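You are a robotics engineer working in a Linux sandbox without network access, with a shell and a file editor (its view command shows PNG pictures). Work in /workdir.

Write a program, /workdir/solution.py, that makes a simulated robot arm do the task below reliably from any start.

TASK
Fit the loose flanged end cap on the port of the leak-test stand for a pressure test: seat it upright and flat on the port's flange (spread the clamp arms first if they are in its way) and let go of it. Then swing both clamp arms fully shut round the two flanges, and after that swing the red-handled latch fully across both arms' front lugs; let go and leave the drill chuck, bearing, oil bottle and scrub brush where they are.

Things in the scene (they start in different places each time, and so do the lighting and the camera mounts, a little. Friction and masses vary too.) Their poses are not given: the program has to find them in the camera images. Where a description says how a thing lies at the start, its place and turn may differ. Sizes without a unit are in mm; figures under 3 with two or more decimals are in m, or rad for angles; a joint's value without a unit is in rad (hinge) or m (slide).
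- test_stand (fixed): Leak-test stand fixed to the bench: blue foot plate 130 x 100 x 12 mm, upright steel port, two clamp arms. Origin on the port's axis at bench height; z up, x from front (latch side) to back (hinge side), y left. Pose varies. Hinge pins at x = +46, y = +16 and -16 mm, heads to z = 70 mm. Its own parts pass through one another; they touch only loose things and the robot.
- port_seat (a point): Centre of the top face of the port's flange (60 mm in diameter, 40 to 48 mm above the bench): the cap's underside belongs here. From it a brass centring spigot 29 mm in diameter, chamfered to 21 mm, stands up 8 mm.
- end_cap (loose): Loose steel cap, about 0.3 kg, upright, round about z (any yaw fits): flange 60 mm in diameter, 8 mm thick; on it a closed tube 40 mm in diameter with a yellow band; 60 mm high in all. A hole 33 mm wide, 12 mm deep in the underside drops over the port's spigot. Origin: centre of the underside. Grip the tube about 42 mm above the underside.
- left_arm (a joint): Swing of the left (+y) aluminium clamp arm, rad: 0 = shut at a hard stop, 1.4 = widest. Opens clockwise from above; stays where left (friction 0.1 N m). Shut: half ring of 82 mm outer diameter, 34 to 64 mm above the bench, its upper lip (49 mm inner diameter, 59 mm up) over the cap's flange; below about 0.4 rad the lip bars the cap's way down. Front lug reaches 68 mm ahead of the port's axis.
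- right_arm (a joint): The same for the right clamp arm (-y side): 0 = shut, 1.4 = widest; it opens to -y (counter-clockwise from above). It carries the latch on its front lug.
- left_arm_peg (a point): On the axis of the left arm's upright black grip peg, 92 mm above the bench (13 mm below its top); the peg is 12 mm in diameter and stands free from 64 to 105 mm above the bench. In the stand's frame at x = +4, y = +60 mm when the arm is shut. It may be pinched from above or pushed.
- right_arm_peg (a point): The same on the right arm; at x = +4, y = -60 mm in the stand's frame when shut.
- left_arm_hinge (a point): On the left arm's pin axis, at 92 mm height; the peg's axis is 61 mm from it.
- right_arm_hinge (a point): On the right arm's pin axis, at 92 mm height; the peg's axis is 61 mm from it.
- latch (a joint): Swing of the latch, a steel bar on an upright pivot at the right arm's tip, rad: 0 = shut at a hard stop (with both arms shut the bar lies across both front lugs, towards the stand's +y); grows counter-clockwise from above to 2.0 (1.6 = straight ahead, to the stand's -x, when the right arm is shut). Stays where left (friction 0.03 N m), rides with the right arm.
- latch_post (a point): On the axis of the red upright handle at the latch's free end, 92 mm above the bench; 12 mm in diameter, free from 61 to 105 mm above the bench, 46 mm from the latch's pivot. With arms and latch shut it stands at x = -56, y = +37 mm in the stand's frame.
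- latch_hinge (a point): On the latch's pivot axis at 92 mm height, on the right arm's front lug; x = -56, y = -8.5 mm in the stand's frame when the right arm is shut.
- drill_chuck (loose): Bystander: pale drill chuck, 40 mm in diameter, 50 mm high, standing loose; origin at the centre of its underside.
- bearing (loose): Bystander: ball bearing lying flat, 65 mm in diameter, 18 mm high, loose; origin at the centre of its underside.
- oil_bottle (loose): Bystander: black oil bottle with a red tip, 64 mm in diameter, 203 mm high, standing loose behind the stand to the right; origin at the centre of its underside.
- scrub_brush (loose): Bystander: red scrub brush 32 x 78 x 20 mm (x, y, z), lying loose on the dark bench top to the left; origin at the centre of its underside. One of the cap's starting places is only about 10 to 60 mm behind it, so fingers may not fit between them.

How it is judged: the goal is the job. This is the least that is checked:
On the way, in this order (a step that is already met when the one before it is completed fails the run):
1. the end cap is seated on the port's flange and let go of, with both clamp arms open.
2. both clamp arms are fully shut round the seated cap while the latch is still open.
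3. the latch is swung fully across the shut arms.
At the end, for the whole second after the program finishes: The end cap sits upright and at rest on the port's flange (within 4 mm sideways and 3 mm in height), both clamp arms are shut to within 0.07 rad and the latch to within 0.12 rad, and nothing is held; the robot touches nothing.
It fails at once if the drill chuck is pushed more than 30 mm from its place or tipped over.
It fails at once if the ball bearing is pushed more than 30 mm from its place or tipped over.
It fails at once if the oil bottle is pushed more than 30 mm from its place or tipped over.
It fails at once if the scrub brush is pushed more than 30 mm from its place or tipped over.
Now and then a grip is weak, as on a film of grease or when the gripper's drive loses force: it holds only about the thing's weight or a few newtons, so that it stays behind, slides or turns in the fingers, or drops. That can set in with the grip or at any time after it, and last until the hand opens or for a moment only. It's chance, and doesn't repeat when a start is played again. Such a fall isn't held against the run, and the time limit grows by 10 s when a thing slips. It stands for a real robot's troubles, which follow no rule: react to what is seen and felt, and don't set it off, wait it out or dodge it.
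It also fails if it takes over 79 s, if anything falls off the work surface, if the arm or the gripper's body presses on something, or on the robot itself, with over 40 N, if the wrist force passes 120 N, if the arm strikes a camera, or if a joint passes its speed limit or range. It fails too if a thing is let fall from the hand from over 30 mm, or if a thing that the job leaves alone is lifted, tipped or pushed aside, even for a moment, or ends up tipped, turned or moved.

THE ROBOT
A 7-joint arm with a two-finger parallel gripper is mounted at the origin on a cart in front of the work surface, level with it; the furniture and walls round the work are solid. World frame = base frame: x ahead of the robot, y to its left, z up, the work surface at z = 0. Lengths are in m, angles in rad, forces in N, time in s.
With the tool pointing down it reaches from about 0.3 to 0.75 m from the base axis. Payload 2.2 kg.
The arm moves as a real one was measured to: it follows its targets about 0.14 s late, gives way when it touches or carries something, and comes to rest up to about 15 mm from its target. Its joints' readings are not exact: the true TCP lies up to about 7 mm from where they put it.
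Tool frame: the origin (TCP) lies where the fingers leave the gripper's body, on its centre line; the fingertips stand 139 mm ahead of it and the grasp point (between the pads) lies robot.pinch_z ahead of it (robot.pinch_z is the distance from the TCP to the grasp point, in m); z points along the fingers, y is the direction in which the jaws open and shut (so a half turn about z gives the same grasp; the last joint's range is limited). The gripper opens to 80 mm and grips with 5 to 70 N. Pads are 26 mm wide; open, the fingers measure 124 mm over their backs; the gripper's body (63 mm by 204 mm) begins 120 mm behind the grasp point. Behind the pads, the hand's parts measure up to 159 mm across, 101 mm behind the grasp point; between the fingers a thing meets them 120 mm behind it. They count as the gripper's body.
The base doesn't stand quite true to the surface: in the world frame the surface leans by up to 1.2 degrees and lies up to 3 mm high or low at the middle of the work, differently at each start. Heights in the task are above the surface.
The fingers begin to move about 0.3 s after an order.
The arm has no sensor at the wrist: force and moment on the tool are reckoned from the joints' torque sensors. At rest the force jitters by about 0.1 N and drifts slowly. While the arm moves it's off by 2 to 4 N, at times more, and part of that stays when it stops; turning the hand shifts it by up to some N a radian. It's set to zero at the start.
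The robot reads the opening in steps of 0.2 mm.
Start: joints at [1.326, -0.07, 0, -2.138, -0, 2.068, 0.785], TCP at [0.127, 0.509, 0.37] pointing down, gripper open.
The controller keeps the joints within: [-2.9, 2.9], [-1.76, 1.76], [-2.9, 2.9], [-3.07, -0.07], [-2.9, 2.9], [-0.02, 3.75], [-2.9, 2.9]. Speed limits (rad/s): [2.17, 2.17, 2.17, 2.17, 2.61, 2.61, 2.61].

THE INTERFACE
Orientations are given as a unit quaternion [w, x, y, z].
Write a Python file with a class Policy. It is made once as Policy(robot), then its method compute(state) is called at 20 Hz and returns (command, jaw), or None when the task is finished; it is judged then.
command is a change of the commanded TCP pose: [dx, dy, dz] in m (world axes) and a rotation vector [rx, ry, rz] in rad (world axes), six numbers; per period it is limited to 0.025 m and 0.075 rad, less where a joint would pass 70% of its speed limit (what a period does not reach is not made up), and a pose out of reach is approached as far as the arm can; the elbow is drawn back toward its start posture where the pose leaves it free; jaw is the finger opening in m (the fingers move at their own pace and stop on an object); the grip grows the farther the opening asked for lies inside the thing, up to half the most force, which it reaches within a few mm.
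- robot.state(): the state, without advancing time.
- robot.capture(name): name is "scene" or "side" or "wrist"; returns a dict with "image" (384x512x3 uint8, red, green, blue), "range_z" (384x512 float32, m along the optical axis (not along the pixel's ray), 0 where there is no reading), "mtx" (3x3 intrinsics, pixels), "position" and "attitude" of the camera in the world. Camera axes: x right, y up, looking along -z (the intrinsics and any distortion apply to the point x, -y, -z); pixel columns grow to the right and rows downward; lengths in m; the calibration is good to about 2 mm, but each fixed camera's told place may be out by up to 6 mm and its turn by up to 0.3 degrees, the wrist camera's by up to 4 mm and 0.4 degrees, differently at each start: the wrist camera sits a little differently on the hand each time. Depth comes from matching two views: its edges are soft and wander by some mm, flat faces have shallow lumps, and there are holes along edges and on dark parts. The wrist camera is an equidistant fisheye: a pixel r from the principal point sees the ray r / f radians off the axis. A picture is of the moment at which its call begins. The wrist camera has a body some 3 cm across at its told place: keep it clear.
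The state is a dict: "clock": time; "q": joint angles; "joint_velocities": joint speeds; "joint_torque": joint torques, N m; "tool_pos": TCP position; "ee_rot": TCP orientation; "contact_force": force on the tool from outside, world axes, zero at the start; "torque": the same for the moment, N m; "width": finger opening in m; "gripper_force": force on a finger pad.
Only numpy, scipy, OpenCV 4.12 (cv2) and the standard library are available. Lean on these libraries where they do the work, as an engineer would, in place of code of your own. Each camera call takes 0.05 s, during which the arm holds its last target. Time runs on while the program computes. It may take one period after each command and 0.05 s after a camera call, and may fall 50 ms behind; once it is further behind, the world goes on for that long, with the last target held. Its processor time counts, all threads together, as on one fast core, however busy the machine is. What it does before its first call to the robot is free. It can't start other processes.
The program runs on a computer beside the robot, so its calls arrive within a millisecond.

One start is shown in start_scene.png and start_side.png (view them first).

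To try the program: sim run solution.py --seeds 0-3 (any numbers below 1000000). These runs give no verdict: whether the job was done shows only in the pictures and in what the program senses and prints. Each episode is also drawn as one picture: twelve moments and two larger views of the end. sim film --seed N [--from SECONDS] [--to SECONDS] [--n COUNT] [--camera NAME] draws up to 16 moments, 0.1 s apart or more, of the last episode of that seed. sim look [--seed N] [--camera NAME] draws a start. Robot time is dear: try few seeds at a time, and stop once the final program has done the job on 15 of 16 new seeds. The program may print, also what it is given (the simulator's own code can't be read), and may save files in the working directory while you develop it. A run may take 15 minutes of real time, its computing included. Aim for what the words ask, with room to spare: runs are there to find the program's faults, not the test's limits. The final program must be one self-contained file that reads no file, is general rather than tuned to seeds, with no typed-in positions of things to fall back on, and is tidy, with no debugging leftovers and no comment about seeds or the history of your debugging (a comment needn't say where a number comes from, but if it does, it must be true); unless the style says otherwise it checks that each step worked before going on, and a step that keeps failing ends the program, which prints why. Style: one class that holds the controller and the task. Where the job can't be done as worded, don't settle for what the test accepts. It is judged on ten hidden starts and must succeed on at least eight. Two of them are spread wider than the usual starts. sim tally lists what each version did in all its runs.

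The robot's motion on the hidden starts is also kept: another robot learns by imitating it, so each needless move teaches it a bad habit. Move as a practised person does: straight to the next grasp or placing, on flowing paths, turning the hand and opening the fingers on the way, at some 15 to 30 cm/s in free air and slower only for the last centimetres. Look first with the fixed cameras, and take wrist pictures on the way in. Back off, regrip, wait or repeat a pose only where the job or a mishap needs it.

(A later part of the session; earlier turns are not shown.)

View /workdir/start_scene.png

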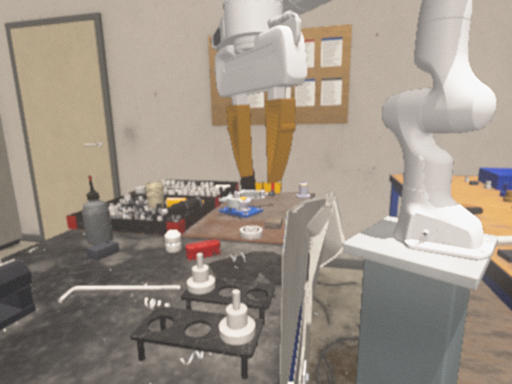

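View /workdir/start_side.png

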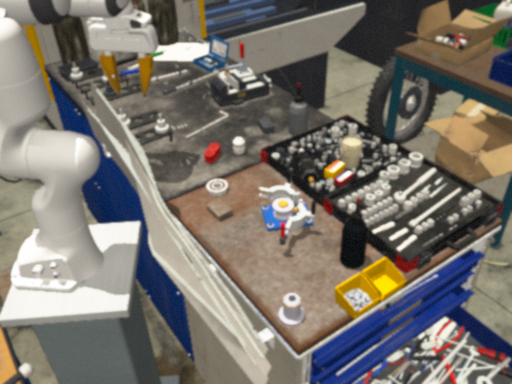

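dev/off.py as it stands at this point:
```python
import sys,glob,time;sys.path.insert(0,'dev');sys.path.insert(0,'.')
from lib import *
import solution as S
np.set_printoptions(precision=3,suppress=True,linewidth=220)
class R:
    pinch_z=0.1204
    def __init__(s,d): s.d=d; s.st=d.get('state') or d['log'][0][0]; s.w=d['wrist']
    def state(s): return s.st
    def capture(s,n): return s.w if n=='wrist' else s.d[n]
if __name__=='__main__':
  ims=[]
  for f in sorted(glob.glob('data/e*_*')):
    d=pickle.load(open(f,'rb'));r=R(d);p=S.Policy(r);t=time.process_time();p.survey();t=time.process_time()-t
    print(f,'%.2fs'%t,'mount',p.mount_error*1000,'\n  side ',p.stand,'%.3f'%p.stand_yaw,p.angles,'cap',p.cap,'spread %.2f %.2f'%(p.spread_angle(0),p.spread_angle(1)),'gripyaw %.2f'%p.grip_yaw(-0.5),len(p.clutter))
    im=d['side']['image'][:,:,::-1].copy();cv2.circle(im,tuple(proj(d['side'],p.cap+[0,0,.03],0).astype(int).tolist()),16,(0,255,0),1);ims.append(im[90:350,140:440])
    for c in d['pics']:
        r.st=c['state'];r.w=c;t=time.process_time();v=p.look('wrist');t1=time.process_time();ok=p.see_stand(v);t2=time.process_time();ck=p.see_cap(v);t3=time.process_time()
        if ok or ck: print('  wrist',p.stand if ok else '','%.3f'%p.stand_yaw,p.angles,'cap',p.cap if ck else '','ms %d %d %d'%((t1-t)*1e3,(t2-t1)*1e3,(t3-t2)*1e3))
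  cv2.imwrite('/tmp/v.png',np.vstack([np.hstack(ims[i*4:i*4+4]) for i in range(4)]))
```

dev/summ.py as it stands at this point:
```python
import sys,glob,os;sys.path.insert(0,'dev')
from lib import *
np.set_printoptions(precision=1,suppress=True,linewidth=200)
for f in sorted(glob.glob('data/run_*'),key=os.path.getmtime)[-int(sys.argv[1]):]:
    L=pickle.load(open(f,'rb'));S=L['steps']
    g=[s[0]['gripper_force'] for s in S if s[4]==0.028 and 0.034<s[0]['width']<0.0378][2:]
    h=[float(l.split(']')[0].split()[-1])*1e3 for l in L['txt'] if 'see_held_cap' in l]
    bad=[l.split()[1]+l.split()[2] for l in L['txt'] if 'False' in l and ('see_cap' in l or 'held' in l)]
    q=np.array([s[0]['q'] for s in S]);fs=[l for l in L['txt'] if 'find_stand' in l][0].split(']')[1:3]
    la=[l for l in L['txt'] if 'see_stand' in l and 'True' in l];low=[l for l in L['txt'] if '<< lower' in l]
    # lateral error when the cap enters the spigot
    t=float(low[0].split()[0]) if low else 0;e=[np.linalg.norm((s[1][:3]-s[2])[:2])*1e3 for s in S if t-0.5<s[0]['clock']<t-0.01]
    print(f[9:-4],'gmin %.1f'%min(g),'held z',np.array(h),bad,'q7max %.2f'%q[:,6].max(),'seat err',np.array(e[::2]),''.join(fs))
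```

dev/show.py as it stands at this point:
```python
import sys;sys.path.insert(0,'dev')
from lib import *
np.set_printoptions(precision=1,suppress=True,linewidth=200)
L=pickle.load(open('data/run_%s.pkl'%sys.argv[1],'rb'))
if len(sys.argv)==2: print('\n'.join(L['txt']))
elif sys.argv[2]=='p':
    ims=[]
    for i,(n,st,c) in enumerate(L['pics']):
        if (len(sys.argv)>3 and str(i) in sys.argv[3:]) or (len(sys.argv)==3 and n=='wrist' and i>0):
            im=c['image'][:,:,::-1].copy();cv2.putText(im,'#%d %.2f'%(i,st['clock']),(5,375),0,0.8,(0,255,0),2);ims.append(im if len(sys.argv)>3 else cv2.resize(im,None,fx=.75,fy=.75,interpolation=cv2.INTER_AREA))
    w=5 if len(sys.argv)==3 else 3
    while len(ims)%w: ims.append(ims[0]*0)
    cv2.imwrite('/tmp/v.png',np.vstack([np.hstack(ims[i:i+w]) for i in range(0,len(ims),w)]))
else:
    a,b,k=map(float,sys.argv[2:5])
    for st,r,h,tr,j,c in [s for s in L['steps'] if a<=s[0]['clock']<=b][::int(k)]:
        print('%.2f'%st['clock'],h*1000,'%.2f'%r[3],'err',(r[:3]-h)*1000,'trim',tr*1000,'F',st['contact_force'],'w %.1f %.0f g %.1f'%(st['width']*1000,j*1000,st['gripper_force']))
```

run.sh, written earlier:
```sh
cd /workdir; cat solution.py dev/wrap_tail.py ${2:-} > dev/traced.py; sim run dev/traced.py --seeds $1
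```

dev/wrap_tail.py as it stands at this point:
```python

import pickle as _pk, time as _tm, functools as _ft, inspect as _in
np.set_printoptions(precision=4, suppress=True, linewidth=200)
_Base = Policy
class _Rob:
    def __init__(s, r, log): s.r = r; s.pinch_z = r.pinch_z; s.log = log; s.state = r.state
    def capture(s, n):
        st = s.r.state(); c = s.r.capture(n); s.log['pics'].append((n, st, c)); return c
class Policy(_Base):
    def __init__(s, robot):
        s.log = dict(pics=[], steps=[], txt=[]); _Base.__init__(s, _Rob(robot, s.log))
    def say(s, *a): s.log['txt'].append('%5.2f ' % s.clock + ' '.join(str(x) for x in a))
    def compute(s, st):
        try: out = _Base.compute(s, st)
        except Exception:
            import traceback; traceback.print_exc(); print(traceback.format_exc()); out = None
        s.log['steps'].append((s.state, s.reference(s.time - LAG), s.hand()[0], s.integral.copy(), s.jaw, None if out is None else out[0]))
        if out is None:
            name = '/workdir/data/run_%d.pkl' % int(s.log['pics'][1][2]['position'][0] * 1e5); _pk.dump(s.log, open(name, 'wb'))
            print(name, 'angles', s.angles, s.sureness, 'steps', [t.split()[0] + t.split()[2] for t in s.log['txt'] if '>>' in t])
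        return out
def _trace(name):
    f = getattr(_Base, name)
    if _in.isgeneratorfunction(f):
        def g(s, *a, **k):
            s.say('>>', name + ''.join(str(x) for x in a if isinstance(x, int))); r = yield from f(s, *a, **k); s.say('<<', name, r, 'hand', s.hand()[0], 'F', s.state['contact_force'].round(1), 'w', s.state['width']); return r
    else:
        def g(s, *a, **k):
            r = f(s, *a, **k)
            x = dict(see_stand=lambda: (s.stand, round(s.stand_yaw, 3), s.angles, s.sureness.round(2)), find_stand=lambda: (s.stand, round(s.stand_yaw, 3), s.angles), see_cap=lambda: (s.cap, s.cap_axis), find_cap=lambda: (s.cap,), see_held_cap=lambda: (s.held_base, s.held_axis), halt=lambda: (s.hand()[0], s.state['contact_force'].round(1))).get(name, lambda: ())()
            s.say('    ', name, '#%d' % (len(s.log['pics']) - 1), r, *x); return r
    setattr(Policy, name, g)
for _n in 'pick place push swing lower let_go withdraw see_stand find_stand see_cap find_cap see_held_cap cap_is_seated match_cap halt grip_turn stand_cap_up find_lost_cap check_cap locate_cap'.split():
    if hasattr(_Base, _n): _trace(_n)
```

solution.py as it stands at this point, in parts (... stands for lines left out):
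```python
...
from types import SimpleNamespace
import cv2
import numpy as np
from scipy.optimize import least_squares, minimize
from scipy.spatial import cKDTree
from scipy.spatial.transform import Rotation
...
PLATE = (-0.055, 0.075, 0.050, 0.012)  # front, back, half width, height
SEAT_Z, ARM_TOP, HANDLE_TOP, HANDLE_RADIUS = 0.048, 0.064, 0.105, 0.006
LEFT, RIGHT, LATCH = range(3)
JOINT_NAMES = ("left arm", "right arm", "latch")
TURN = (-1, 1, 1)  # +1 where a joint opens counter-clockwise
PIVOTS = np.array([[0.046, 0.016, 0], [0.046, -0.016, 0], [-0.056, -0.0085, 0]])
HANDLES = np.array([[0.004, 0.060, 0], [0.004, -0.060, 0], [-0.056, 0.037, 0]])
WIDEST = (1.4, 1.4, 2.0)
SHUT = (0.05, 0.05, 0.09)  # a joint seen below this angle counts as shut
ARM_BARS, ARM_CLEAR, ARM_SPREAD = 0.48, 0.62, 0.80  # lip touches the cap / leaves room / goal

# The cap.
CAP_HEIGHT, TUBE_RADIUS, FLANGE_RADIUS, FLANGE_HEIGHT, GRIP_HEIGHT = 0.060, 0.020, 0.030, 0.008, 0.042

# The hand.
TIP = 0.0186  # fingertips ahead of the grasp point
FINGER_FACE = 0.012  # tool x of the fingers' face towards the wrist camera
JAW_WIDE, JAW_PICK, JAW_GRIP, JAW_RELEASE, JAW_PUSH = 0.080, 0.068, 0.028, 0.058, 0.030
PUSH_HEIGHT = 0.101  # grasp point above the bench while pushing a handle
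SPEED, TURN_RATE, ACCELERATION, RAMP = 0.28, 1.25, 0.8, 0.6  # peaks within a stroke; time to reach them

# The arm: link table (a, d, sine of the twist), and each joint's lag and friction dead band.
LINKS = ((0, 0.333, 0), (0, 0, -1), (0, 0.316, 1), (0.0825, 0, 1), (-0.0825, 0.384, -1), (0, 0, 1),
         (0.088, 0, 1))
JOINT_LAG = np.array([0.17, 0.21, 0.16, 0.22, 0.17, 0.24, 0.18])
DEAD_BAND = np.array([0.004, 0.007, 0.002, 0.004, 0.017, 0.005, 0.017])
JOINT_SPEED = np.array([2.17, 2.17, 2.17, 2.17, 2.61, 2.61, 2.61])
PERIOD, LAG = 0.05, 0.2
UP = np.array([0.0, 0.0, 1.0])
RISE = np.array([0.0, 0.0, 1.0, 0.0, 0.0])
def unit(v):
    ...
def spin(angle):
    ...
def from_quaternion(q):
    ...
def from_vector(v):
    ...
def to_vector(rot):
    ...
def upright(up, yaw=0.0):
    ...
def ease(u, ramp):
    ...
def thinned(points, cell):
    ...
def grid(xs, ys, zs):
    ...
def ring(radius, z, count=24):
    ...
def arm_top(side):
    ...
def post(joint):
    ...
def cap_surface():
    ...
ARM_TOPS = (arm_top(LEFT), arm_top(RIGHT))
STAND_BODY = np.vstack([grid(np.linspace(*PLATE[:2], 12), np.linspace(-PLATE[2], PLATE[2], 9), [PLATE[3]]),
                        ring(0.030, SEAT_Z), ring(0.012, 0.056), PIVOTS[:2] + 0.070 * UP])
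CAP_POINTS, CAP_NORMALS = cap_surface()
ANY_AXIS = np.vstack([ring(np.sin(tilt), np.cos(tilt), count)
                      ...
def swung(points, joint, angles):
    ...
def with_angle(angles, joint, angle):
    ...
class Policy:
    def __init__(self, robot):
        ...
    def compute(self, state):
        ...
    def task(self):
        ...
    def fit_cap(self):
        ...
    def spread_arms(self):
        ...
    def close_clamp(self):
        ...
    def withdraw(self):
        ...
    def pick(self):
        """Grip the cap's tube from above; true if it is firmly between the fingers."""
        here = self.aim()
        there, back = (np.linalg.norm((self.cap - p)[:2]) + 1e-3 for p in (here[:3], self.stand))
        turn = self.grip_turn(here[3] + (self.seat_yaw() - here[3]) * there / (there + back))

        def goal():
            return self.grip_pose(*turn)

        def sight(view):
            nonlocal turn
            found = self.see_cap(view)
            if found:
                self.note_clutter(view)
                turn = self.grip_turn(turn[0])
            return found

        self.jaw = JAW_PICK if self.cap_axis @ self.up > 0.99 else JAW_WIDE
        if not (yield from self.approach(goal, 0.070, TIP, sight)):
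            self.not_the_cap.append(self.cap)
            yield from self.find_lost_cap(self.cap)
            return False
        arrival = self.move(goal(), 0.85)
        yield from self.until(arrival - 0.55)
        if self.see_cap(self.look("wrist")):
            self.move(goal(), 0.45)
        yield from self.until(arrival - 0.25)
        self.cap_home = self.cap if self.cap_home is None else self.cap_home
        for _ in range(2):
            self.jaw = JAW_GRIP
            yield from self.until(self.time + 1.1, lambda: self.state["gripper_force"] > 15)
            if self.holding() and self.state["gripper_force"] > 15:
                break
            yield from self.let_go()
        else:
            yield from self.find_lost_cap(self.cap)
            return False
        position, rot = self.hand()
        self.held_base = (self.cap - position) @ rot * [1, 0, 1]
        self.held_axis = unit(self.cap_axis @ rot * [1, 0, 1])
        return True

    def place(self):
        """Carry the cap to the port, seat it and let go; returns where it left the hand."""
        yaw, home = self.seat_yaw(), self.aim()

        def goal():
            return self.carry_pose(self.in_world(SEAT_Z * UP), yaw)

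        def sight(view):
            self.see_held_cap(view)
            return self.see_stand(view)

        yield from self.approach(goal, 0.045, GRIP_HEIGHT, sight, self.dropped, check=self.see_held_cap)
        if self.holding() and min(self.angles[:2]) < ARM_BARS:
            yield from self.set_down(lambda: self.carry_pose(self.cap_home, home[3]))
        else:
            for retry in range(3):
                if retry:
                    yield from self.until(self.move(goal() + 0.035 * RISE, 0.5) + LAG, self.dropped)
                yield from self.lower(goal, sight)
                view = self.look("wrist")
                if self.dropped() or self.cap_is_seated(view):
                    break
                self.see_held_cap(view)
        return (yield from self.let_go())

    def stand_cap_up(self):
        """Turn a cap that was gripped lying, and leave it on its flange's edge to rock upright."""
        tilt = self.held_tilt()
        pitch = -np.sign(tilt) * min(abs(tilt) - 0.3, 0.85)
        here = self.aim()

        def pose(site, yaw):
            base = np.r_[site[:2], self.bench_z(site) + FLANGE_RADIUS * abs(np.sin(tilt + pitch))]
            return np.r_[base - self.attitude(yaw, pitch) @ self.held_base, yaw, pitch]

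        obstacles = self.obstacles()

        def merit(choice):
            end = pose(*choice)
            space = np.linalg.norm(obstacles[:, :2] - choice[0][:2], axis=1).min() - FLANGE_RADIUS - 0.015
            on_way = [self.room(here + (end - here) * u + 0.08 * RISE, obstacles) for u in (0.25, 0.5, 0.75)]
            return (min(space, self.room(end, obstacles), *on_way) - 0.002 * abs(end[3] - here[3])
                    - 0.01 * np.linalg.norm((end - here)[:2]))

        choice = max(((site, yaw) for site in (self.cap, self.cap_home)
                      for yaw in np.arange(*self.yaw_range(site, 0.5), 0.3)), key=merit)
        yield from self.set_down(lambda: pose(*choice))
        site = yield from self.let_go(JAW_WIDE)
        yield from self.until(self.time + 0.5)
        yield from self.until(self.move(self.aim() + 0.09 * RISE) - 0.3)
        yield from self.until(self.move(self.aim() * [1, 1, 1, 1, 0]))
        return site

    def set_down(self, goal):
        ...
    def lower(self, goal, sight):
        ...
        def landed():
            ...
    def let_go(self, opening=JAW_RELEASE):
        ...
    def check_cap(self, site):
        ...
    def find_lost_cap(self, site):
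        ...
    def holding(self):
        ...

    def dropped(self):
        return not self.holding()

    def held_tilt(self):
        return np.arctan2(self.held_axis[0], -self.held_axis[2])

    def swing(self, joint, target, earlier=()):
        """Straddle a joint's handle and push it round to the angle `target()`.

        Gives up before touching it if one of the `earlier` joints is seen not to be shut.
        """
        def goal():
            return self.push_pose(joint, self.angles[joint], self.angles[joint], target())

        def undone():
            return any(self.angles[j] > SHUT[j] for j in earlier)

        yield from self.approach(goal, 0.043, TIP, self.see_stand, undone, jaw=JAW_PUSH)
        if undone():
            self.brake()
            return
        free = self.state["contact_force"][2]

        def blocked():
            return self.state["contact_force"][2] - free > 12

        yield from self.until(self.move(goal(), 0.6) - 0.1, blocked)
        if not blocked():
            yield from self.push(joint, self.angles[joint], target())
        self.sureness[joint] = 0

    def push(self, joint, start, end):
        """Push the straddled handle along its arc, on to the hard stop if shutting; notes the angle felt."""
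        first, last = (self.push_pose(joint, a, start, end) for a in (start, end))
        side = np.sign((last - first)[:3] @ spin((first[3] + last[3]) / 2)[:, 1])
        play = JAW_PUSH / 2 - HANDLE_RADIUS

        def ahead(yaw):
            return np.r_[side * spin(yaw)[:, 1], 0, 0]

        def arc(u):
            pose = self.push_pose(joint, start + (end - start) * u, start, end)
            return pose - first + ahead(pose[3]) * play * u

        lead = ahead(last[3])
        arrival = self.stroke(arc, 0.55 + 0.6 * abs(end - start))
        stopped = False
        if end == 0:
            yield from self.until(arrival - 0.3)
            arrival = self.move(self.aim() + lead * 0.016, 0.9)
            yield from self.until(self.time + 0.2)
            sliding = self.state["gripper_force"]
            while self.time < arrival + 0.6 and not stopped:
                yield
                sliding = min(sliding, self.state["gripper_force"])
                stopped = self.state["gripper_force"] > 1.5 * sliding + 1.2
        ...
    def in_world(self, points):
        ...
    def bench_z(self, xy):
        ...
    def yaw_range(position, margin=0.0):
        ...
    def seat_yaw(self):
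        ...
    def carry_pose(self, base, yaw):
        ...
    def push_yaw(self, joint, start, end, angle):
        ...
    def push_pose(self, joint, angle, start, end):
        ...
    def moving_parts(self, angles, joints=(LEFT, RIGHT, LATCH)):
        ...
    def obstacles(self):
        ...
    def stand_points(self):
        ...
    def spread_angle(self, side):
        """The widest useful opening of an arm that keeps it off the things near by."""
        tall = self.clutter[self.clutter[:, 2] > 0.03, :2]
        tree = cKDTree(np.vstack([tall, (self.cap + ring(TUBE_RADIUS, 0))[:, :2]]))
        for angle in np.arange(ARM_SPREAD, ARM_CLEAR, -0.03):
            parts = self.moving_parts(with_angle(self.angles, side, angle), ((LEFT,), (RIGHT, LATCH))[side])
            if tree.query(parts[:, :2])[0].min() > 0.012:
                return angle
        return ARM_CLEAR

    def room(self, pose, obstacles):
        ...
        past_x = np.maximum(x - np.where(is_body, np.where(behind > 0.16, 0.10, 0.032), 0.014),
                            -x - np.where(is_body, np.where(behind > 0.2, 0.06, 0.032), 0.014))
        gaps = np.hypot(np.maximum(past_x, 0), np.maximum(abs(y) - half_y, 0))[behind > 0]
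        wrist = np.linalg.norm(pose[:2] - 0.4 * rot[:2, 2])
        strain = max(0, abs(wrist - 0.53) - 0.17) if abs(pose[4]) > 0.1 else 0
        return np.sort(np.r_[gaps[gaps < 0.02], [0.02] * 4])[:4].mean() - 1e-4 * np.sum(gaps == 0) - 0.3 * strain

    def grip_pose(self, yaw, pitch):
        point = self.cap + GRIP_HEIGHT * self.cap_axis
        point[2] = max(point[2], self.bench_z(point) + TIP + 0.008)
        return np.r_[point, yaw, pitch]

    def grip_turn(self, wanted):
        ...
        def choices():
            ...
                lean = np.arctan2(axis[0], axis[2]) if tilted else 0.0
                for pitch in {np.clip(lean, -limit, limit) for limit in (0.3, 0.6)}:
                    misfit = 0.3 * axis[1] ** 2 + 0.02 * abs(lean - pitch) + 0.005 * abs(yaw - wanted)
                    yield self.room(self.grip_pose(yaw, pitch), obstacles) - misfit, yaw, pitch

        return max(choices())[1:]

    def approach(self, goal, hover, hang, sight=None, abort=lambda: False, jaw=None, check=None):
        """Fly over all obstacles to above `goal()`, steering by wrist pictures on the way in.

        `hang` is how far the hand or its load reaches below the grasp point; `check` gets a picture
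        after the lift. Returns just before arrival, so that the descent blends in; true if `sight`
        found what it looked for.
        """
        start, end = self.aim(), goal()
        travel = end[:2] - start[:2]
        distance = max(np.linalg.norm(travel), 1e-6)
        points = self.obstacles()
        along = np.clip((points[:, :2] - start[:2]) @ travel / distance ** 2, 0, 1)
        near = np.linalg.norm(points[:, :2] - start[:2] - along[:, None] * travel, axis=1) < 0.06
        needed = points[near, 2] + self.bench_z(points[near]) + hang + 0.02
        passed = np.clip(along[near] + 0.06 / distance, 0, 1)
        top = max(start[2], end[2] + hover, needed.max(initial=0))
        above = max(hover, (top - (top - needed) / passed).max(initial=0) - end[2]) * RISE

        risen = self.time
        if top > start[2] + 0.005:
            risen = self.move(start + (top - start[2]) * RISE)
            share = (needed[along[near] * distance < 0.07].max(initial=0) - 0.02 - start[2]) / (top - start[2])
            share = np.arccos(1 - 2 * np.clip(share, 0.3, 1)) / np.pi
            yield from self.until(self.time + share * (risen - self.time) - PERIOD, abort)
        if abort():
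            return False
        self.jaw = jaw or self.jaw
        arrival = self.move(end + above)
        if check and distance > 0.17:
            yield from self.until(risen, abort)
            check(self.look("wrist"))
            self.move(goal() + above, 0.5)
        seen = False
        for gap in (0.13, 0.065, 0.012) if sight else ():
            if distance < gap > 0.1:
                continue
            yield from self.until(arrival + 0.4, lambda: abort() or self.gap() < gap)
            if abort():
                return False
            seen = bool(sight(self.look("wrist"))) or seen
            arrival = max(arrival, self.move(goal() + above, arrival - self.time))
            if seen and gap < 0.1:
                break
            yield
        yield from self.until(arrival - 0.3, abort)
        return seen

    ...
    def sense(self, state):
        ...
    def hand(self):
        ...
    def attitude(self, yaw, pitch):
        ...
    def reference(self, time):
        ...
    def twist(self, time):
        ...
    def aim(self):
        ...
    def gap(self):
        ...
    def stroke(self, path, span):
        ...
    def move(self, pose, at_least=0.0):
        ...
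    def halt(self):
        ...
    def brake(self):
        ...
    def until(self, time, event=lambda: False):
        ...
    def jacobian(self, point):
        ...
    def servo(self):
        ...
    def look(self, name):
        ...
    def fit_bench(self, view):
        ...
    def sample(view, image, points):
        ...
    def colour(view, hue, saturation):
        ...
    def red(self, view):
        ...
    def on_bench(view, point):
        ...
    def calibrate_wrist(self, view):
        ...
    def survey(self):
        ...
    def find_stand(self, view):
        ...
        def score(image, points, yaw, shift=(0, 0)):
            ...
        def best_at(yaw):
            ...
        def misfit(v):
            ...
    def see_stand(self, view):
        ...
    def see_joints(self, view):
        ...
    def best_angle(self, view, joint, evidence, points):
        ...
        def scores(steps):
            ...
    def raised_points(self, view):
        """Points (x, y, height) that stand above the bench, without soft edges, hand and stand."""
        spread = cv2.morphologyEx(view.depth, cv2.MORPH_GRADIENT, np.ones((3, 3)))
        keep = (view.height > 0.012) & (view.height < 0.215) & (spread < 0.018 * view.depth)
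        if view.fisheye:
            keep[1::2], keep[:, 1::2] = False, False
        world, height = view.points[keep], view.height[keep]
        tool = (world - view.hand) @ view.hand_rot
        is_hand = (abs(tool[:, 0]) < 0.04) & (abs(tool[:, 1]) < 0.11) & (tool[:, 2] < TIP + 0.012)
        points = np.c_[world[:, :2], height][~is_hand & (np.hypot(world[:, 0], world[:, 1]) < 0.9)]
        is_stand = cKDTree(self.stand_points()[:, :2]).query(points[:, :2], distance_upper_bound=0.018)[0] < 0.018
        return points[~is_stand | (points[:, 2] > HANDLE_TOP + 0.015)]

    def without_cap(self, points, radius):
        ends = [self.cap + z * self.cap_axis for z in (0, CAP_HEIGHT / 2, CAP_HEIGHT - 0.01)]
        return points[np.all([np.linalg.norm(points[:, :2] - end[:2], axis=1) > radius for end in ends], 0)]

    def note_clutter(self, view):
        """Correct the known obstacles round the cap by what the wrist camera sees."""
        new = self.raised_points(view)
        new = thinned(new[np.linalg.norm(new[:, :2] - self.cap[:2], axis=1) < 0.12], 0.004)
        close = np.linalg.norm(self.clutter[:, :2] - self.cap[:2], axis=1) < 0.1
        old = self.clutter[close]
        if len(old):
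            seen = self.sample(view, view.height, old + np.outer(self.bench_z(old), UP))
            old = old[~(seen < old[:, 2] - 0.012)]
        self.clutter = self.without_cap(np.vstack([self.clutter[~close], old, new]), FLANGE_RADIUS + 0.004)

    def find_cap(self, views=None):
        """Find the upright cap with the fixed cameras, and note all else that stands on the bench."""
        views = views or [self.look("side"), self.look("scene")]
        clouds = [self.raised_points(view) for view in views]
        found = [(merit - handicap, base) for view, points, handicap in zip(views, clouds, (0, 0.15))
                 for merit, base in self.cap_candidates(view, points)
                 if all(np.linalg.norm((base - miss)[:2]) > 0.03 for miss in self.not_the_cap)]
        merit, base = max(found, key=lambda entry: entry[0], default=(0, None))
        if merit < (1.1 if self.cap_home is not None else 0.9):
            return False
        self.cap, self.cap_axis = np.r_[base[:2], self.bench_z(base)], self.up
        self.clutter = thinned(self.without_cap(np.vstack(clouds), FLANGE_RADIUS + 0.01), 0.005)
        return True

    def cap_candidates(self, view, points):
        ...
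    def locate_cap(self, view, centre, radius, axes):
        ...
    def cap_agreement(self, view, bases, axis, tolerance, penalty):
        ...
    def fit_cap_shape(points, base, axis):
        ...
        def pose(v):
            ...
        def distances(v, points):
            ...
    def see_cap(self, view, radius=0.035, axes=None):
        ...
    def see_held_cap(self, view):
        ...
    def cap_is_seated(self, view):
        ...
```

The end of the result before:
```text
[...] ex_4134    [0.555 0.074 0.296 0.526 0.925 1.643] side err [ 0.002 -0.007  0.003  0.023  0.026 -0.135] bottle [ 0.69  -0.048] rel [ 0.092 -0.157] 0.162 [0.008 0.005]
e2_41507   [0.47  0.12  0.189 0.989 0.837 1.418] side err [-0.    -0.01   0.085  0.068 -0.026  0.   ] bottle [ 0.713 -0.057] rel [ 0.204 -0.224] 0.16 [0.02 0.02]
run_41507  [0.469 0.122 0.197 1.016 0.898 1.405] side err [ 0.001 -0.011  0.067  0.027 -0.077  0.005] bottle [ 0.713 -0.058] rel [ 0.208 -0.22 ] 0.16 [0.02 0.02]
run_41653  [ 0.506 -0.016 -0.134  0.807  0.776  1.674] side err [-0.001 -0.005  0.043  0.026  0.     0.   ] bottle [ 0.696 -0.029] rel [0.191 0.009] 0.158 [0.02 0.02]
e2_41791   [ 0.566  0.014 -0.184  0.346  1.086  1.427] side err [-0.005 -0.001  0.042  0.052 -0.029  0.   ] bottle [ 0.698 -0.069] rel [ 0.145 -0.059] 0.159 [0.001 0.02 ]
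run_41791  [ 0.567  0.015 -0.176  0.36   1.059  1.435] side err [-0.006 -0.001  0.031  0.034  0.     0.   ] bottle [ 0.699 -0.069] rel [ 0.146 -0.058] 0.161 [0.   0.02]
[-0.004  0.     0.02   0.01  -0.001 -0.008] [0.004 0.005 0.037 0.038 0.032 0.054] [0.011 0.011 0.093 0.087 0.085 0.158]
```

```bash
cd /workdir; cat > dev/t4.py <<'E'
import sys;sys.path.insert(0,'dev')
from off import *
from solution import *
exec(open('dev/t.py').read().split('for f in')[0].split('import *')[1])
for f in sorted(glob.glob('data/run_*.pkl'))+sorted(glob.glob('data/ex_*')):
    raw=pickle.load(open(f,'rb'));d=load(f);r=R(d);p=S.Policy(r);p.survey();s0=p.stand.copy()
    v=p.look('side');k=(v.hsv[...,2]<70)&(v.height>0.06)&(v.height<0.13)&(np.linalg.norm(v.points[...,:2]-p.stand[:2],axis=2)<0.33)&(v.points[...,1]<0.1);q=v.points[k]
    m=np.median(q,0);side=m[:2]+0.027*unit((m-v.origin)[:2])
    if 'steps' in raw:
        t=[float(l.split()[0]) for l in raw['txt'] if 'push1' in l]+[9];pics=[(st,c) for n,st,c in raw['pics'] if n=='wrist' and st['clock']<t[0]]
    else: pics=[(c['state'],c) for c in raw['pics']]
    B=[]
    for st,c in pics:
        r.st=st;r.w=c;v=p.look('wrist');p.see_stand(v)
        k=(np.linalg.norm(v.points[...,:2]-side,axis=2)<0.045)&(v.height>0.02)&(v.height<0.21)&(cv2.morphologyEx(v.depth,cv2.MORPH_GRADIENT,np.ones((3,3)))<0.008)&(np.linalg.norm(v.points-v.hand,axis=2)>0.05)&((v.hsv[...,2]<70)|(v.height>0.16))
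        B.append(np.c_[v.points[k][:,:2],v.height[k]])
    B=np.vstack(B);w=B[(B[:,2]>0.05)&(B[:,2]<0.12)]
    if len(w)<200: continue
    c=least_squares(lambda c:np.linalg.norm(w[:,:2]-c,axis=1)-0.032,side,loss='cauchy',f_scale=0.002).x
    rr=np.linalg.norm(B[:,:2]-c,axis=1);prof=[np.median(rr[abs(B[:,2]-z)<0.003]) if np.any(abs(B[:,2]-z)<0.003) else 0 for z in np.arange(0.11,0.205,0.01)]
    peg=p.in_world(swung(HANDLES[1],1,p.angles));Rz=spin(p.stand_yaw)[:2,:2]
    print(f[5:-4],len(q),'side err',((side-c)*1e3).round(),'rel',((c-p.stand[:2])@Rz*1e3).round(),'from peg',((c-peg[:2])@Rz*1e3).round(),'%.0f'%(np.linalg.norm(c-peg[:2])*1e3),(np.array(prof)*1e3).round())
E
OMP_NUM_THREADS=1 python3 dev/t4.py
```

```text
run_36076 490 side err [ 4. 10.] rel [ 183. -119.] from peg [126. -43.] 134 [30. 28. 18. 16. 16. 10.  8.  7.  0.  0.]
run_37307 627 side err [-5. 11.] rel [164. -72.] from peg [99.  1.] 99 [31. 28. 19. 17. 17. 10.  8.  7.  7.  7.]
run_37785 635 side err [-1. 11.] rel [167. -64.] from peg [105.  10.] 105 [30. 28. 18. 15. 16.  9.  7.  6.  6.  6.]
run_38577 549 side err [-8.  4.] rel [ 178. -141.] from peg [122. -65.] 138 [30. 28. 18. 16. 16. 10.  7.  0.  0.  0.]
run_39019 513 side err [-3. 12.] rel [ 205. -153.] from peg [152. -77.] 170 [31. 29. 20. 18. 18. 15.  0.  0.  0.  0.]
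run_39647 592 side err [ 4. 12.] rel [ 173. -136.] from peg [113. -61.] 128 [30. 28. 18. 15. 15.  9.  6.  0.  0.  0.]
run_39786 610 side err [-6.  5.] rel [172. -70.] from peg [117.   6.] 117 [30. 28. 18. 16. 16.  9.  7.  5.  0.  0.]
run_40404 584 side err [-7. 11.] rel [151. -71.] from peg [91.  4.] 91 [30. 28. 18. 16. 16. 10.  6.  6.  6.  8.]
run_40722 696 side err [-6. 14.] rel [151. -76.] from peg [100.   1.] 100 [30. 28. 19. 16. 16.  9.  6.  5.  6.  8.]
run_40880 574 side err [-2. 11.] rel [183.   1.] from peg [127.  77.] 148 [30. 28. 19. 15. 16. 10.  7.  6.  0.  0.]
run_40907 522 side err [-4.  8.] rel [148.   2.] from peg [96. 78.] 124 [31. 28. 19. 16. 16. 10.  7.  7.  7.  7.]
run_41144 561 side err [-8. 16.] rel [ 214. -144.] from peg [149. -71.] 165 [30. 27. 18. 15. 14. 10.  0.  0.  0.  0.]
run_41507 567 side err [1. 1.] rel [ 209. -215.] from peg [ 153. -139.] 206 [31. 30.  0.  0.  0.  0.  0.  0.  0.  0.]
run_41653 613 side err [-5.  4.] rel [194.  13.] from peg [144.  90.] 170 [30. 27. 18. 15. 14.  8.  0.  0.  0.  0.]
run_41791 581 side err [-7.  8.] rel [152. -55.] from peg [86. 19.] 88 [30. 28. 18. 16. 15.  9.  6.  5.  6.  5.]
ex_3607 488 side err [ 3. 10.] rel [ 186. -116.] from peg [130. -40.] 136 [31. 29. 19. 18. 19. 13.  0.  0.  0.  0.]
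ex_3802 608 side err [-6. 11.] rel [179. -28.] from peg [115.  46.] 124 [31. 28. 19. 16. 17. 11.  8.  8.  7.  0.]
ex_3992 569 side err [-2. 16.] rel [ 240. -149.] from peg [179. -74.] 194 [29. 27. 19. 14.  0.  0.  0.  0.  0.  0.]
ex_4134 487 side err [2. 3.] rel [  94. -150.] from peg [ 39. -74.] 83 [31. 28. 18. 17. 16. 10.  8.  8.  8.  7.]
```

```bash
cd /workdir; cp solution.py dev/v7.py; python3 - <<'E'
s=open('solution.py').read()
def rep(a,b,new):
    global s
    i=s.index(a);j=s.index(b,i) if b else len(s);s=s[:i]+new+s[j:]
def sub(a,b):
    global s
    assert a in s,a; s=s.replace(a,b)
sub("PUSH_HEIGHT = 0.101","PUSH_HEIGHT = 0.103")
sub("JAW_WIDE, JAW_PICK, JAW_GRIP, JAW_RELEASE, JAW_PUSH = 0.080, 0.068, 0.028, 0.058, 0.030","JAW_WIDE, JAW_PICK, JAW_GRIP, JAW_RELEASE, JAW_PUSH, JAW_PINCH = 0.080, 0.068, 0.028, 0.058, 0.030, 0.009")
sub("# The hand.\n","BOTTLE_HEIGHT = 0.203\n\n# The hand.\n")
# pick: look at the stand in passing
sub("""            nonlocal turn
            found""","""            nonlocal turn
            self.see_stand(view)
            found""")
sub("""        if not (yield from self.approach(goal, 0.070, TIP, sight)):""","""        passes_stand = not self.sureness.any() and np.linalg.norm((self.stand - here[:3])[:2]) < there - 0.1
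        if not (yield from self.approach(goal, 0.070, TIP, sight, early=passes_stand * (back + 0.05))):""")
rep("        yaw, home = self.seat_yaw(), self.aim()","    def stand_cap_up",'''        yaw, start = self.seat_yaw(), self.aim()

        def goal():
            # The cap keeps within its play on the spigot to the side away from a close lip.
            close = np.clip((ARM_CLEAR + 0.05 - self.angles[:2]) / 0.1, 0, 1)
            aside = 0.001 * np.r_[-close.max(), close[RIGHT] - close[LEFT], 0]
            return self.carry_pose(self.in_world(SEAT_Z * UP + aside), yaw)

        def sight(view):
            self.see_held_cap(view)
            return self.see_stand(view)

        distance = np.linalg.norm((goal() - start)[:2])
        yield from self.approach(goal, 0.045, GRIP_HEIGHT, sight, self.dropped, early=distance - 0.02)
        for retry in range(3):
            if self.dropped() or min(self.angles[:2]) < ARM_BARS:
                break
            if retry:
                yield from self.until(self.move(goal() + 0.04 * RISE, 0.5) + LAG, self.dropped)
            yield from self.lower(goal, sight)
            view = self.look("wrist")
            if self.cap_is_seated(view):
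                self.note_clutter(view, self.push_pose(RIGHT, self.angles[RIGHT], 0, 0), 0.1)
                return (yield from self.let_go())
            self.see_held_cap(view)
        if self.holding():
            yield from self.set_down(lambda: self.carry_pose(self.cap_home, start[3]))
        return (yield from self.let_go())

''')
sub("self.note_clutter(view)\n","self.note_clutter(view, self.cap, 0.12)\n")
rep("    def note_clutter","    def find_cap(",'''    def note_clutter(self, view, centre, radius):
        """Correct the known obstacles round a place by what the wrist camera sees."""
        new = self.raised_points(view)
        new = thinned(new[np.linalg.norm(new[:, :2] - centre[:2], axis=1) < radius], 0.004)
        close = np.linalg.norm(self.clutter[:, :2] - centre[:2], axis=1) < radius - 0.02
        old = self.clutter[close]
        if len(old):
            seen = self.sample(view, view.height, old + np.outer(self.bench_z(old), UP))
            old = old[~(seen < old[:, 2] - 0.012)]
        self.clutter = self.without_cap(np.vstack([self.clutter[~close], old, new]), FLANGE_RADIUS + 0.004)

''')
sub("""        world, height = view.points[keep], view.height[keep]
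""","""        world, height = view.points[keep], view.height[keep]
        if not view.fisheye:  # the fixed cameras see the bottle's dark neck but not its thin tip
            height = np.where((height > 0.14) & (view.hsv[keep][:, 2] < 70), BOTTLE_HEIGHT, height)
""")
rep("    def swing(","    def push(",'''    def swing(self, joint, target, earlier=()):
        """Straddle a joint's handle and push it round to the angle `target()`.

        Gives up before touching it if one of the `earlier` joints is seen not to be shut.
        """
        def straddle():
            return self.push_pose(joint, self.angles[joint], self.angles[joint], target())

        cramped = target() == 0 and self.room(straddle(), self.clutter, JAW_PUSH) < 0.001

        def goal():
            return straddle() + [0, 0, 0, cramped * np.pi / 2, 0]

        def undone():
            return any(self.angles[j] > SHUT[j] for j in earlier)

        def blocked():
            return self.state["contact_force"][2] - free > 12

        yield from self.approach(goal, 0.042, TIP, self.see_stand, undone, jaw=JAW_PUSH)
        if undone():
            self.brake()
            return
        free = self.state["contact_force"][2]
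        yield from self.until(self.move(goal(), 0.6) - 0.1, blocked)
        if blocked():
            self.halt()
        elif cramped:
            yield from self.drag(joint, self.angles[joint], max(self.angles[joint] - 0.5, 0.1))
        else:
            yield from self.push(joint, self.angles[joint], target())
        self.sureness[joint] = 0

    def drag(self, joint, start, end):
        """Pinch a handle from the sides and draw it along, where no finger fits behind it."""
        def position(u):
            return self.push_pose(joint, start + (end - start) * u, start, end) * [1, 1, 1, 0, 0]

        self.jaw = JAW_PINCH
        yield from self.until(self.time + 1.0, lambda: self.state["gripper_force"] > 5)
        yield from self.until(self.stroke(lambda u: position(u) - position(0), 0.8))
        self.angles[joint], self.jaw = end, JAW_PUSH
        yield from self.until(self.time + 1.0, lambda: self.state["width"] > JAW_PUSH - 0.012)

''')
sub("            if tree.query(parts[:, :2])[0].min() > 0.012:","            hand = self.push_pose(side, angle + 0.15, self.angles[side], angle)\n            if tree.query(parts[:, :2])[0].min() > 0.012 and self.room(hand, self.clutter, JAW_PUSH) > 0.004:")
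rep("    def room(","    def grip_pose",'''    def room(self, pose, obstacles, jaw=JAW_PICK):
        """Clearance, up to 20 mm, of the hand at a pose; lower still where a leaning wrist is strained."""
        rot = self.attitude(*pose[3:])
        x, y, z = ((obstacles + (self.bench_z(pose) + 0.010) * UP - pose[:3]) @ rot).T
        behind = TIP - z
        half_y = np.where(behind > 0.135, 0.102, jaw / 2 + np.clip(0.012 + 0.3 * behind, 0.022, 0.04))
        front = np.select([behind > 0.16, behind > 0.11], [0.10, 0.032], 0.014)  # camera, body, fingers
        back = np.select([behind > 0.20, behind > 0.11], [0.06, 0.032], 0.014)  # wrist, body, fingers
        gaps = np.hypot(x - np.clip(x, -back, front), np.maximum(abs(y) - half_y, 0))[behind > 0]
        wrist = np.linalg.norm(pose[:2] - 0.4 * rot[:2, 2])
        strain = max(0, abs(wrist - 0.56) - 0.14) if abs(pose[4]) > 0.1 else 0
        return np.sort(np.r_[gaps[gaps < 0.02], [0.02] * 4])[:4].mean() - 1e-4 * np.sum(gaps == 0) - 0.3 * strain

''')
sub("jaw=None, check=None):","jaw=None, early=0.0):")
sub("""`check` gets a picture
        after the lift. Returns just before arrival, so that the descent blends in; true if `sight`
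        found what it looked for.""","""`early` is a distance
        to go at which an extra picture is wanted. Returns just before arrival, so that the descent
        blends in; true if `sight` found what it looked for.""")
sub("        risen = self.time\n        if top","        if top")
rep("        if check and distance > 0.17:","        yield from self.until(arrival - 0.3, abort)",'''        gaps = [early] * int(early > 0.17) + [0.13] * int(distance > 0.13) + [0.065, 0.012]
        seen = False
        for gap in gaps if sight else ():
            yield from self.until(arrival + 0.4, lambda: abort() or self.gap() < gap)
            if abort():
                return False
            seen = sight(self.look("wrist")) or seen
            arrival = max(arrival, self.move(goal() + above, min(arrival - self.time, 0.8)))
            if seen and gap < 0.1:
                break
            yield
''')
sub("max(np.linalg.norm(travel), 1e-6)","np.linalg.norm(travel) + 1e-6")
open('solution.py','w').write(s)
E
sed -i "s/'pick place push/'pick place drag set_down push/" dev/wrap_tail.py
cat > dev/inj2.py <<'E'
ARM_BARS = 0.3
_P2 = Policy
class Policy(_P2):
    _first = True
    def spread_arms(s):
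        if s._first: s._first = False; return
        yield from _P2.spread_arms(s)
    def room(s, pose, ob, jaw=JAW_PICK):
        r = _P2.room(s, pose, ob, jaw)
        if jaw == JAW_PUSH:
            s.say('room', r)
            if s.log['pics'][1][2]['position'][0] < 0.375 and s.angles[0] < 0.05 and s.angles[1] > 0.9: return 0
        return r
E
bash dev/run.sh 7 dev/inj2.py | grep -v drawn;  bash dev/run.sh 17 dev/inj2.py | grep -v drawn; python3 dev/summ.py 2; python3 dev/show.py 37307 | grep -v locate_ | cut -c1-170;  python3 dev/show.py 38577 | grep -v locate_ | cut -c1-170 | sed -n 14,45p
```

```text
seed 7: ran (23.3 s, 0.45 s of it while the program computed)
  peaks (forces smoothed over 0.04 s; joint_speed as a share of its limit): {'wrist_N': 8.86, 'joint_speed': 0.59}
  printed:
    The cap is seated, both arms are shut and the latch is across.
    /workdir/data/run_37307.pkl angles [-0.0141 -0.0068 -0.0144] [0.6512 0.7876 0.7578] steps ['0.15pick', '4.54place', '6.24lower', '7.64let_go', '8.09check_cap', '8.14swing0', '9.34push0', '10.54swing1', '12.24drag1', '14.09swing1', '16.39push1', '17.59swing2', '19.34push2', '20.94withdraw']
1 run
seed 17: ran (19.27 s, 0.28 s of it while the program computed)
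  peaks (forces smoothed over 0.04 s; joint_speed as a share of its limit): {'wrist_N': 8.98, 'joint_speed': 0.44}
  printed:
    Stopped: the stand is not seen for the last check
    /workdir/data/run_38577.pkl angles [-0.0123  0.0177  0.    ] [0.6126 0.7599 0.    ] steps ['0.15pick', '4.53place', '6.08lower', '7.47let_go', '7.92check_cap', '7.97swing0', '9.12push0', '10.32swing1', '11.93push1', '13.38swing2', '15.22push2', '17.02withdraw']
1 run
37307 gmin 35.0 held z [40.1 40.2 40.1 40. ] [] q7max 2.74 seat err [0.5 0.7 0.7 0.8 0.7]  -0.158 [0.5364 1.0327 1.0092
38577 gmin 35.0 held z [39.9 40.  40.1 40. ] [] q7max 2.73 seat err [0.8 0.8 0.6 0.6 0.4]  -0.072 [0.4963 0.8961 1.3103
 0.15      find_stand #2 None [0.5202 0.0659 0.    ] -0.158 [0.5364 1.0327 1.0092]
 0.15      find_cap #2 True [ 0.5092 -0.0978  0.0047]
 0.15 >> pick
 0.15      grip_turn #2 (np.float64(-0.8213816395660203), np.float64(0.0))
 2.69      see_stand #3 True [0.5268 0.0645 0.0021] -0.193 [0.5254 1.0465 1.1381] [0.78 0.58 0.88]
 2.69      see_cap #3 True [ 0.5166 -0.1044  0.0006] [-0.0102 -0.0083  0.9999]
 2.69      grip_turn #3 (np.float64(-0.8213816395660176), np.float64(0.0))
 3.09      see_stand #4 True [0.5253 0.0649 0.0013] -0.189 [0.5153 1.0631 1.1227] [0.78 0.78 0.88]
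 3.09      see_cap #4 True [ 0.5157 -0.1045 -0.0004] [-0.0078 -0.01    0.9999]
 3.09      grip_turn #4 (np.float64(-0.821381639566015), np.float64(0.0))
 3.29      see_stand #5 True [0.5243 0.0654 0.0013] -0.207 [0.5153 1.0966 1.1042] [0.78 0.78 0.9 ]
 3.29      see_cap #5 True [ 0.5126 -0.1036 -0.0007] [-0.007  -0.0113  0.9999]
 3.29      grip_turn #5 (np.float64(-0.8213816395660123), np.float64(0.0))
 3.64      see_cap #6 True [ 0.5139 -0.1031 -0.0009] [-0.0061 -0.0126  0.9999]
 4.54 << pick True hand [ 0.5136 -0.1037  0.0392] F [-3.  -5.1  2.5] w 0.037408
 4.54 >> place
 5.74      see_held_cap #7 True [-0.001   0.      0.0401] [ 0.0058  0.0055 -1.    ]
 5.74      see_stand #7 False [0.5243 0.0654 0.0013] -0.207 [0.5153 1.0966 1.1042] [0.78 0.78 0.9 ]
 6.04      see_held_cap #8 True [-0.0008 -0.0002  0.0402] [ 0.0025  0.0018 -1.    ]
 6.04      see_stand #8 False [0.5243 0.0654 0.0013] -0.207 [0.5153 1.0966 1.1042] [0.78 0.78 0.9 ]
 6.24      see_held_cap #9 True [-0.0011 -0.0002  0.0401] [ 0.0085  0.0089 -0.9999]
 6.24      see_stand #9 True [0.5257 0.065  0.0021] -0.189 [0.5153 1.0613 1.1165] [0.78 0.78 0.9 ]
 6.24 >> lower
 6.59      see_held_cap #10 True [-0.001  -0.0003  0.04  ] [ 0.0056  0.0056 -1.    ]
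 6.59      see_stand #10 True [0.5256 0.0652 0.0021] -0.19 [0.5153 1.0627 1.103 ] [0.78 0.78 0.9 ]
 7.59      halt #10 None [0.5243 0.0618 0.0901] [-6.6 -3.7 12. ]
 7.59 << lower None hand [0.5243 0.0618 0.0901] F [-6.6 -3.7 12. ] w 0.037240999999999996
 7.64      cap_is_seated #11 True
 7.64 >> let_go
 8.09 << let_go [0.5246 0.0618 0.0902] hand [0.5247 0.0618 0.0903] F [-3.9 -3.8  2.2] w 0.048096
 8.09 << place [0.5246 0.0618 0.0902] hand [0.5247 0.0618 0.0903] F [-3.9 -3.8  2.2] w 0.048096
 8.09 >> check_cap
 8.14      cap_is_seated #12 True
 8.14 << check_cap True hand [0.5247 0.0618 0.0903] F [-3.7 -3.9  2.5] w 0.052939
 8.14 >> swing0
 8.14 room 0.02
 8.84      see_stand #13 True [0.5256 0.0649 0.0021] -0.193 [0.5153 1.06   1.111 ] [0.78 0.78 0.9 ]
 9.34 >> push0
10.54      halt #13 None [0.5308 0.1187 0.1057] [ 0.5  1.9 -3.3]
10.54 << push None hand [0.5308 0.1187 0.1057] F [ 0.5  1.9 -3.3] w 0.03006
10.54 << swing None hand [0.5308 0.1187 0.1057] F [ 0.5  1.9 -3.3] w 0.03006
10.54 >> swing1
10.54 room 0.02
11.34      see_stand #14 True [0.5259 0.0646 0.0023] -0.195 [-0.0039  1.0616  1.111 ] [0.61 0.78 0.9 ]
11.74      see_stand #15 True [0.5252 0.0645 0.0021] -0.196 [-0.0039  1.0744  1.111 ] [0.61 0.78 0.9 ]
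12.24 >> drag1
14.09 << drag None hand [ 0.5458 -0.0184  0.1032] F [ 0.7 -4.5 -0.3] w 0.020207
14.09 << swing None hand [ 0.5458 -0.0184  0.1032] F [ 0.7 -4.5 -0.3] w 0.020207
14.09 >> swing1
14.09 room 0.02
14.39      see_stand #16 False [0.5252 0.0645 0.0021] -0.196 [-0.0039  0.5744  1.111 ] [0.61 0.   0.9 ]
14.49      see_stand #17 False [0.5252 0.0645 0.0021] -0.196 [-0.0039  0.5744  1.111 ] [0.61 0.   0.9 ]
16.39 >> push1
17.59      halt #17 None [0.5069 0.0079 0.1029] [ 0.6 -6.1 -2.5]
17.59 << push None hand [0.5069 0.0079 0.1029] F [ 0.6 -6.1 -2.5] w 0.03006
17.59 << swing None hand [0.5069 0.0079 0.1029] F [ 0.6 -6.1 -2.5] w 0.03006
17.59 >> swing2
17.59 room 0.02
18.74      see_stand #18 True [0.525  0.0662 0.0019] -0.19 [-0.0039  0.0137  1.111 ] [0.61 0.79 0.9 ]
19.34 >> push2
20.94      halt #18 None [0.4874 0.1121 0.1055] [-9.8 -3.1  2.7]
20.94 << push None hand [0.4874 0.1121 0.1055] F [-9.8 -3.1  2.7] w 0.03006
20.94 << swing None hand [0.4874 0.1121 0.1055] F [-9.8 -3.1  2.7] w 0.03006
20.94 >> withdraw
21.94      see_stand #19 True [0.5254 0.065  0.0021] -0.19 [-0.0141 -0.0068 -0.0144] [0.65 0.79 0.76]
21.94      cap_is_seated #19 True
21.94 << withdraw None hand [0.4807 0.111  0.1799] F [-2.7 -3.5 -0.7] w 0.03006
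 3.62      see_cap #6 True [ 0.5491 -0.0672  0.0025] [-0.0026 -0.009   1.    ]
 4.53 << pick True hand [ 0.5492 -0.0675  0.042 ] F [ 3.4 -4.5  4.3] w 0.037408
 4.53 >> place
 5.53      see_held_cap #7 True [-0.0007 -0.0002  0.0399] [ 0.0002  0.0013 -1.    ]
 5.53      see_stand #7 False [0.549  0.1037 0.0048] -0.119 [0.4313 0.933  1.376 ] [0.78 0.74 0.84]
 5.78      see_held_cap #8 True [-0.0007 -0.0002  0.04  ] [ 0.0021 -0.001  -1.    ]
 5.78      see_stand #8 False [0.549  0.1037 0.0048] -0.119 [0.4313 0.933  1.376 ] [0.78 0.74 0.84]
 6.08      see_held_cap #9 True [-0.0006 -0.0002  0.0401] [ 0.0009 -0.0012 -1.    ]
 6.08      see_stand #9 True [0.5481 0.1047 0.0056] -0.1 [0.4313 0.9258 1.3496] [0.78 0.74 0.84]
 6.08 >> lower
 6.42      see_held_cap #10 True [-0.0006 -0.0003  0.04  ] [-0.0005  0.005  -1.    ]
 6.42      see_stand #10 True [0.5483 0.1046 0.0056] -0.098 [0.4313 0.9169 1.3589] [0.78 0.74 0.84]
 7.42      halt #10 None [0.5471 0.1024 0.0929] [ 1.9 -1.2 13.5]
 7.42 << lower None hand [0.5471 0.1024 0.0929] F [ 1.9 -1.2 13.5] w 0.037240999999999996
 7.47      cap_is_seated #11 True
 7.47 >> let_go
 7.92 << let_go [0.5475 0.1026 0.0929] hand [0.5477 0.1017 0.0929] F [ 3.3 -3.4  2.2] w 0.048096
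 7.92 << place [0.5475 0.1026 0.0929] hand [0.5477 0.1017 0.0929] F [ 3.3 -3.4  2.2] w 0.048096
 7.92 >> check_cap
 7.97      cap_is_seated #12 True
 7.97 << check_cap True hand [0.5478 0.1015 0.0929] F [ 3.3 -3.6  2.3] w 0.052939
 7.97 >> swing0
 7.97 room 0.02
 8.62      see_stand #13 True [0.5478 0.105  0.0055] -0.101 [0.4313 0.9219 1.3531] [0.78 0.74 0.84]
 9.12 >> push0
10.32      halt #13 None [0.5483 0.1597 0.109 ] [ 8.3  3.1 -1. ]
10.32 << push None hand [0.5483 0.1597 0.109 ] F [ 8.3  3.1 -1. ] w 0.03006
10.32 << swing None hand [0.5483 0.1597 0.109 ] F [ 8.3  3.1 -1. ] w 0.03006
10.32 >> swing1
10.32 room 0.02
11.07      see_stand #14 True [0.5479 0.1047 0.0058] -0.105 [-0.0123  0.9193  1.3531] [0.61 0.74 0.84]
11.43      see_stand #15 False [0.5479 0.1047 0.0058] -0.105 [-0.0123  0.9193  1.3531] [0.61 0.74 0.84]
```

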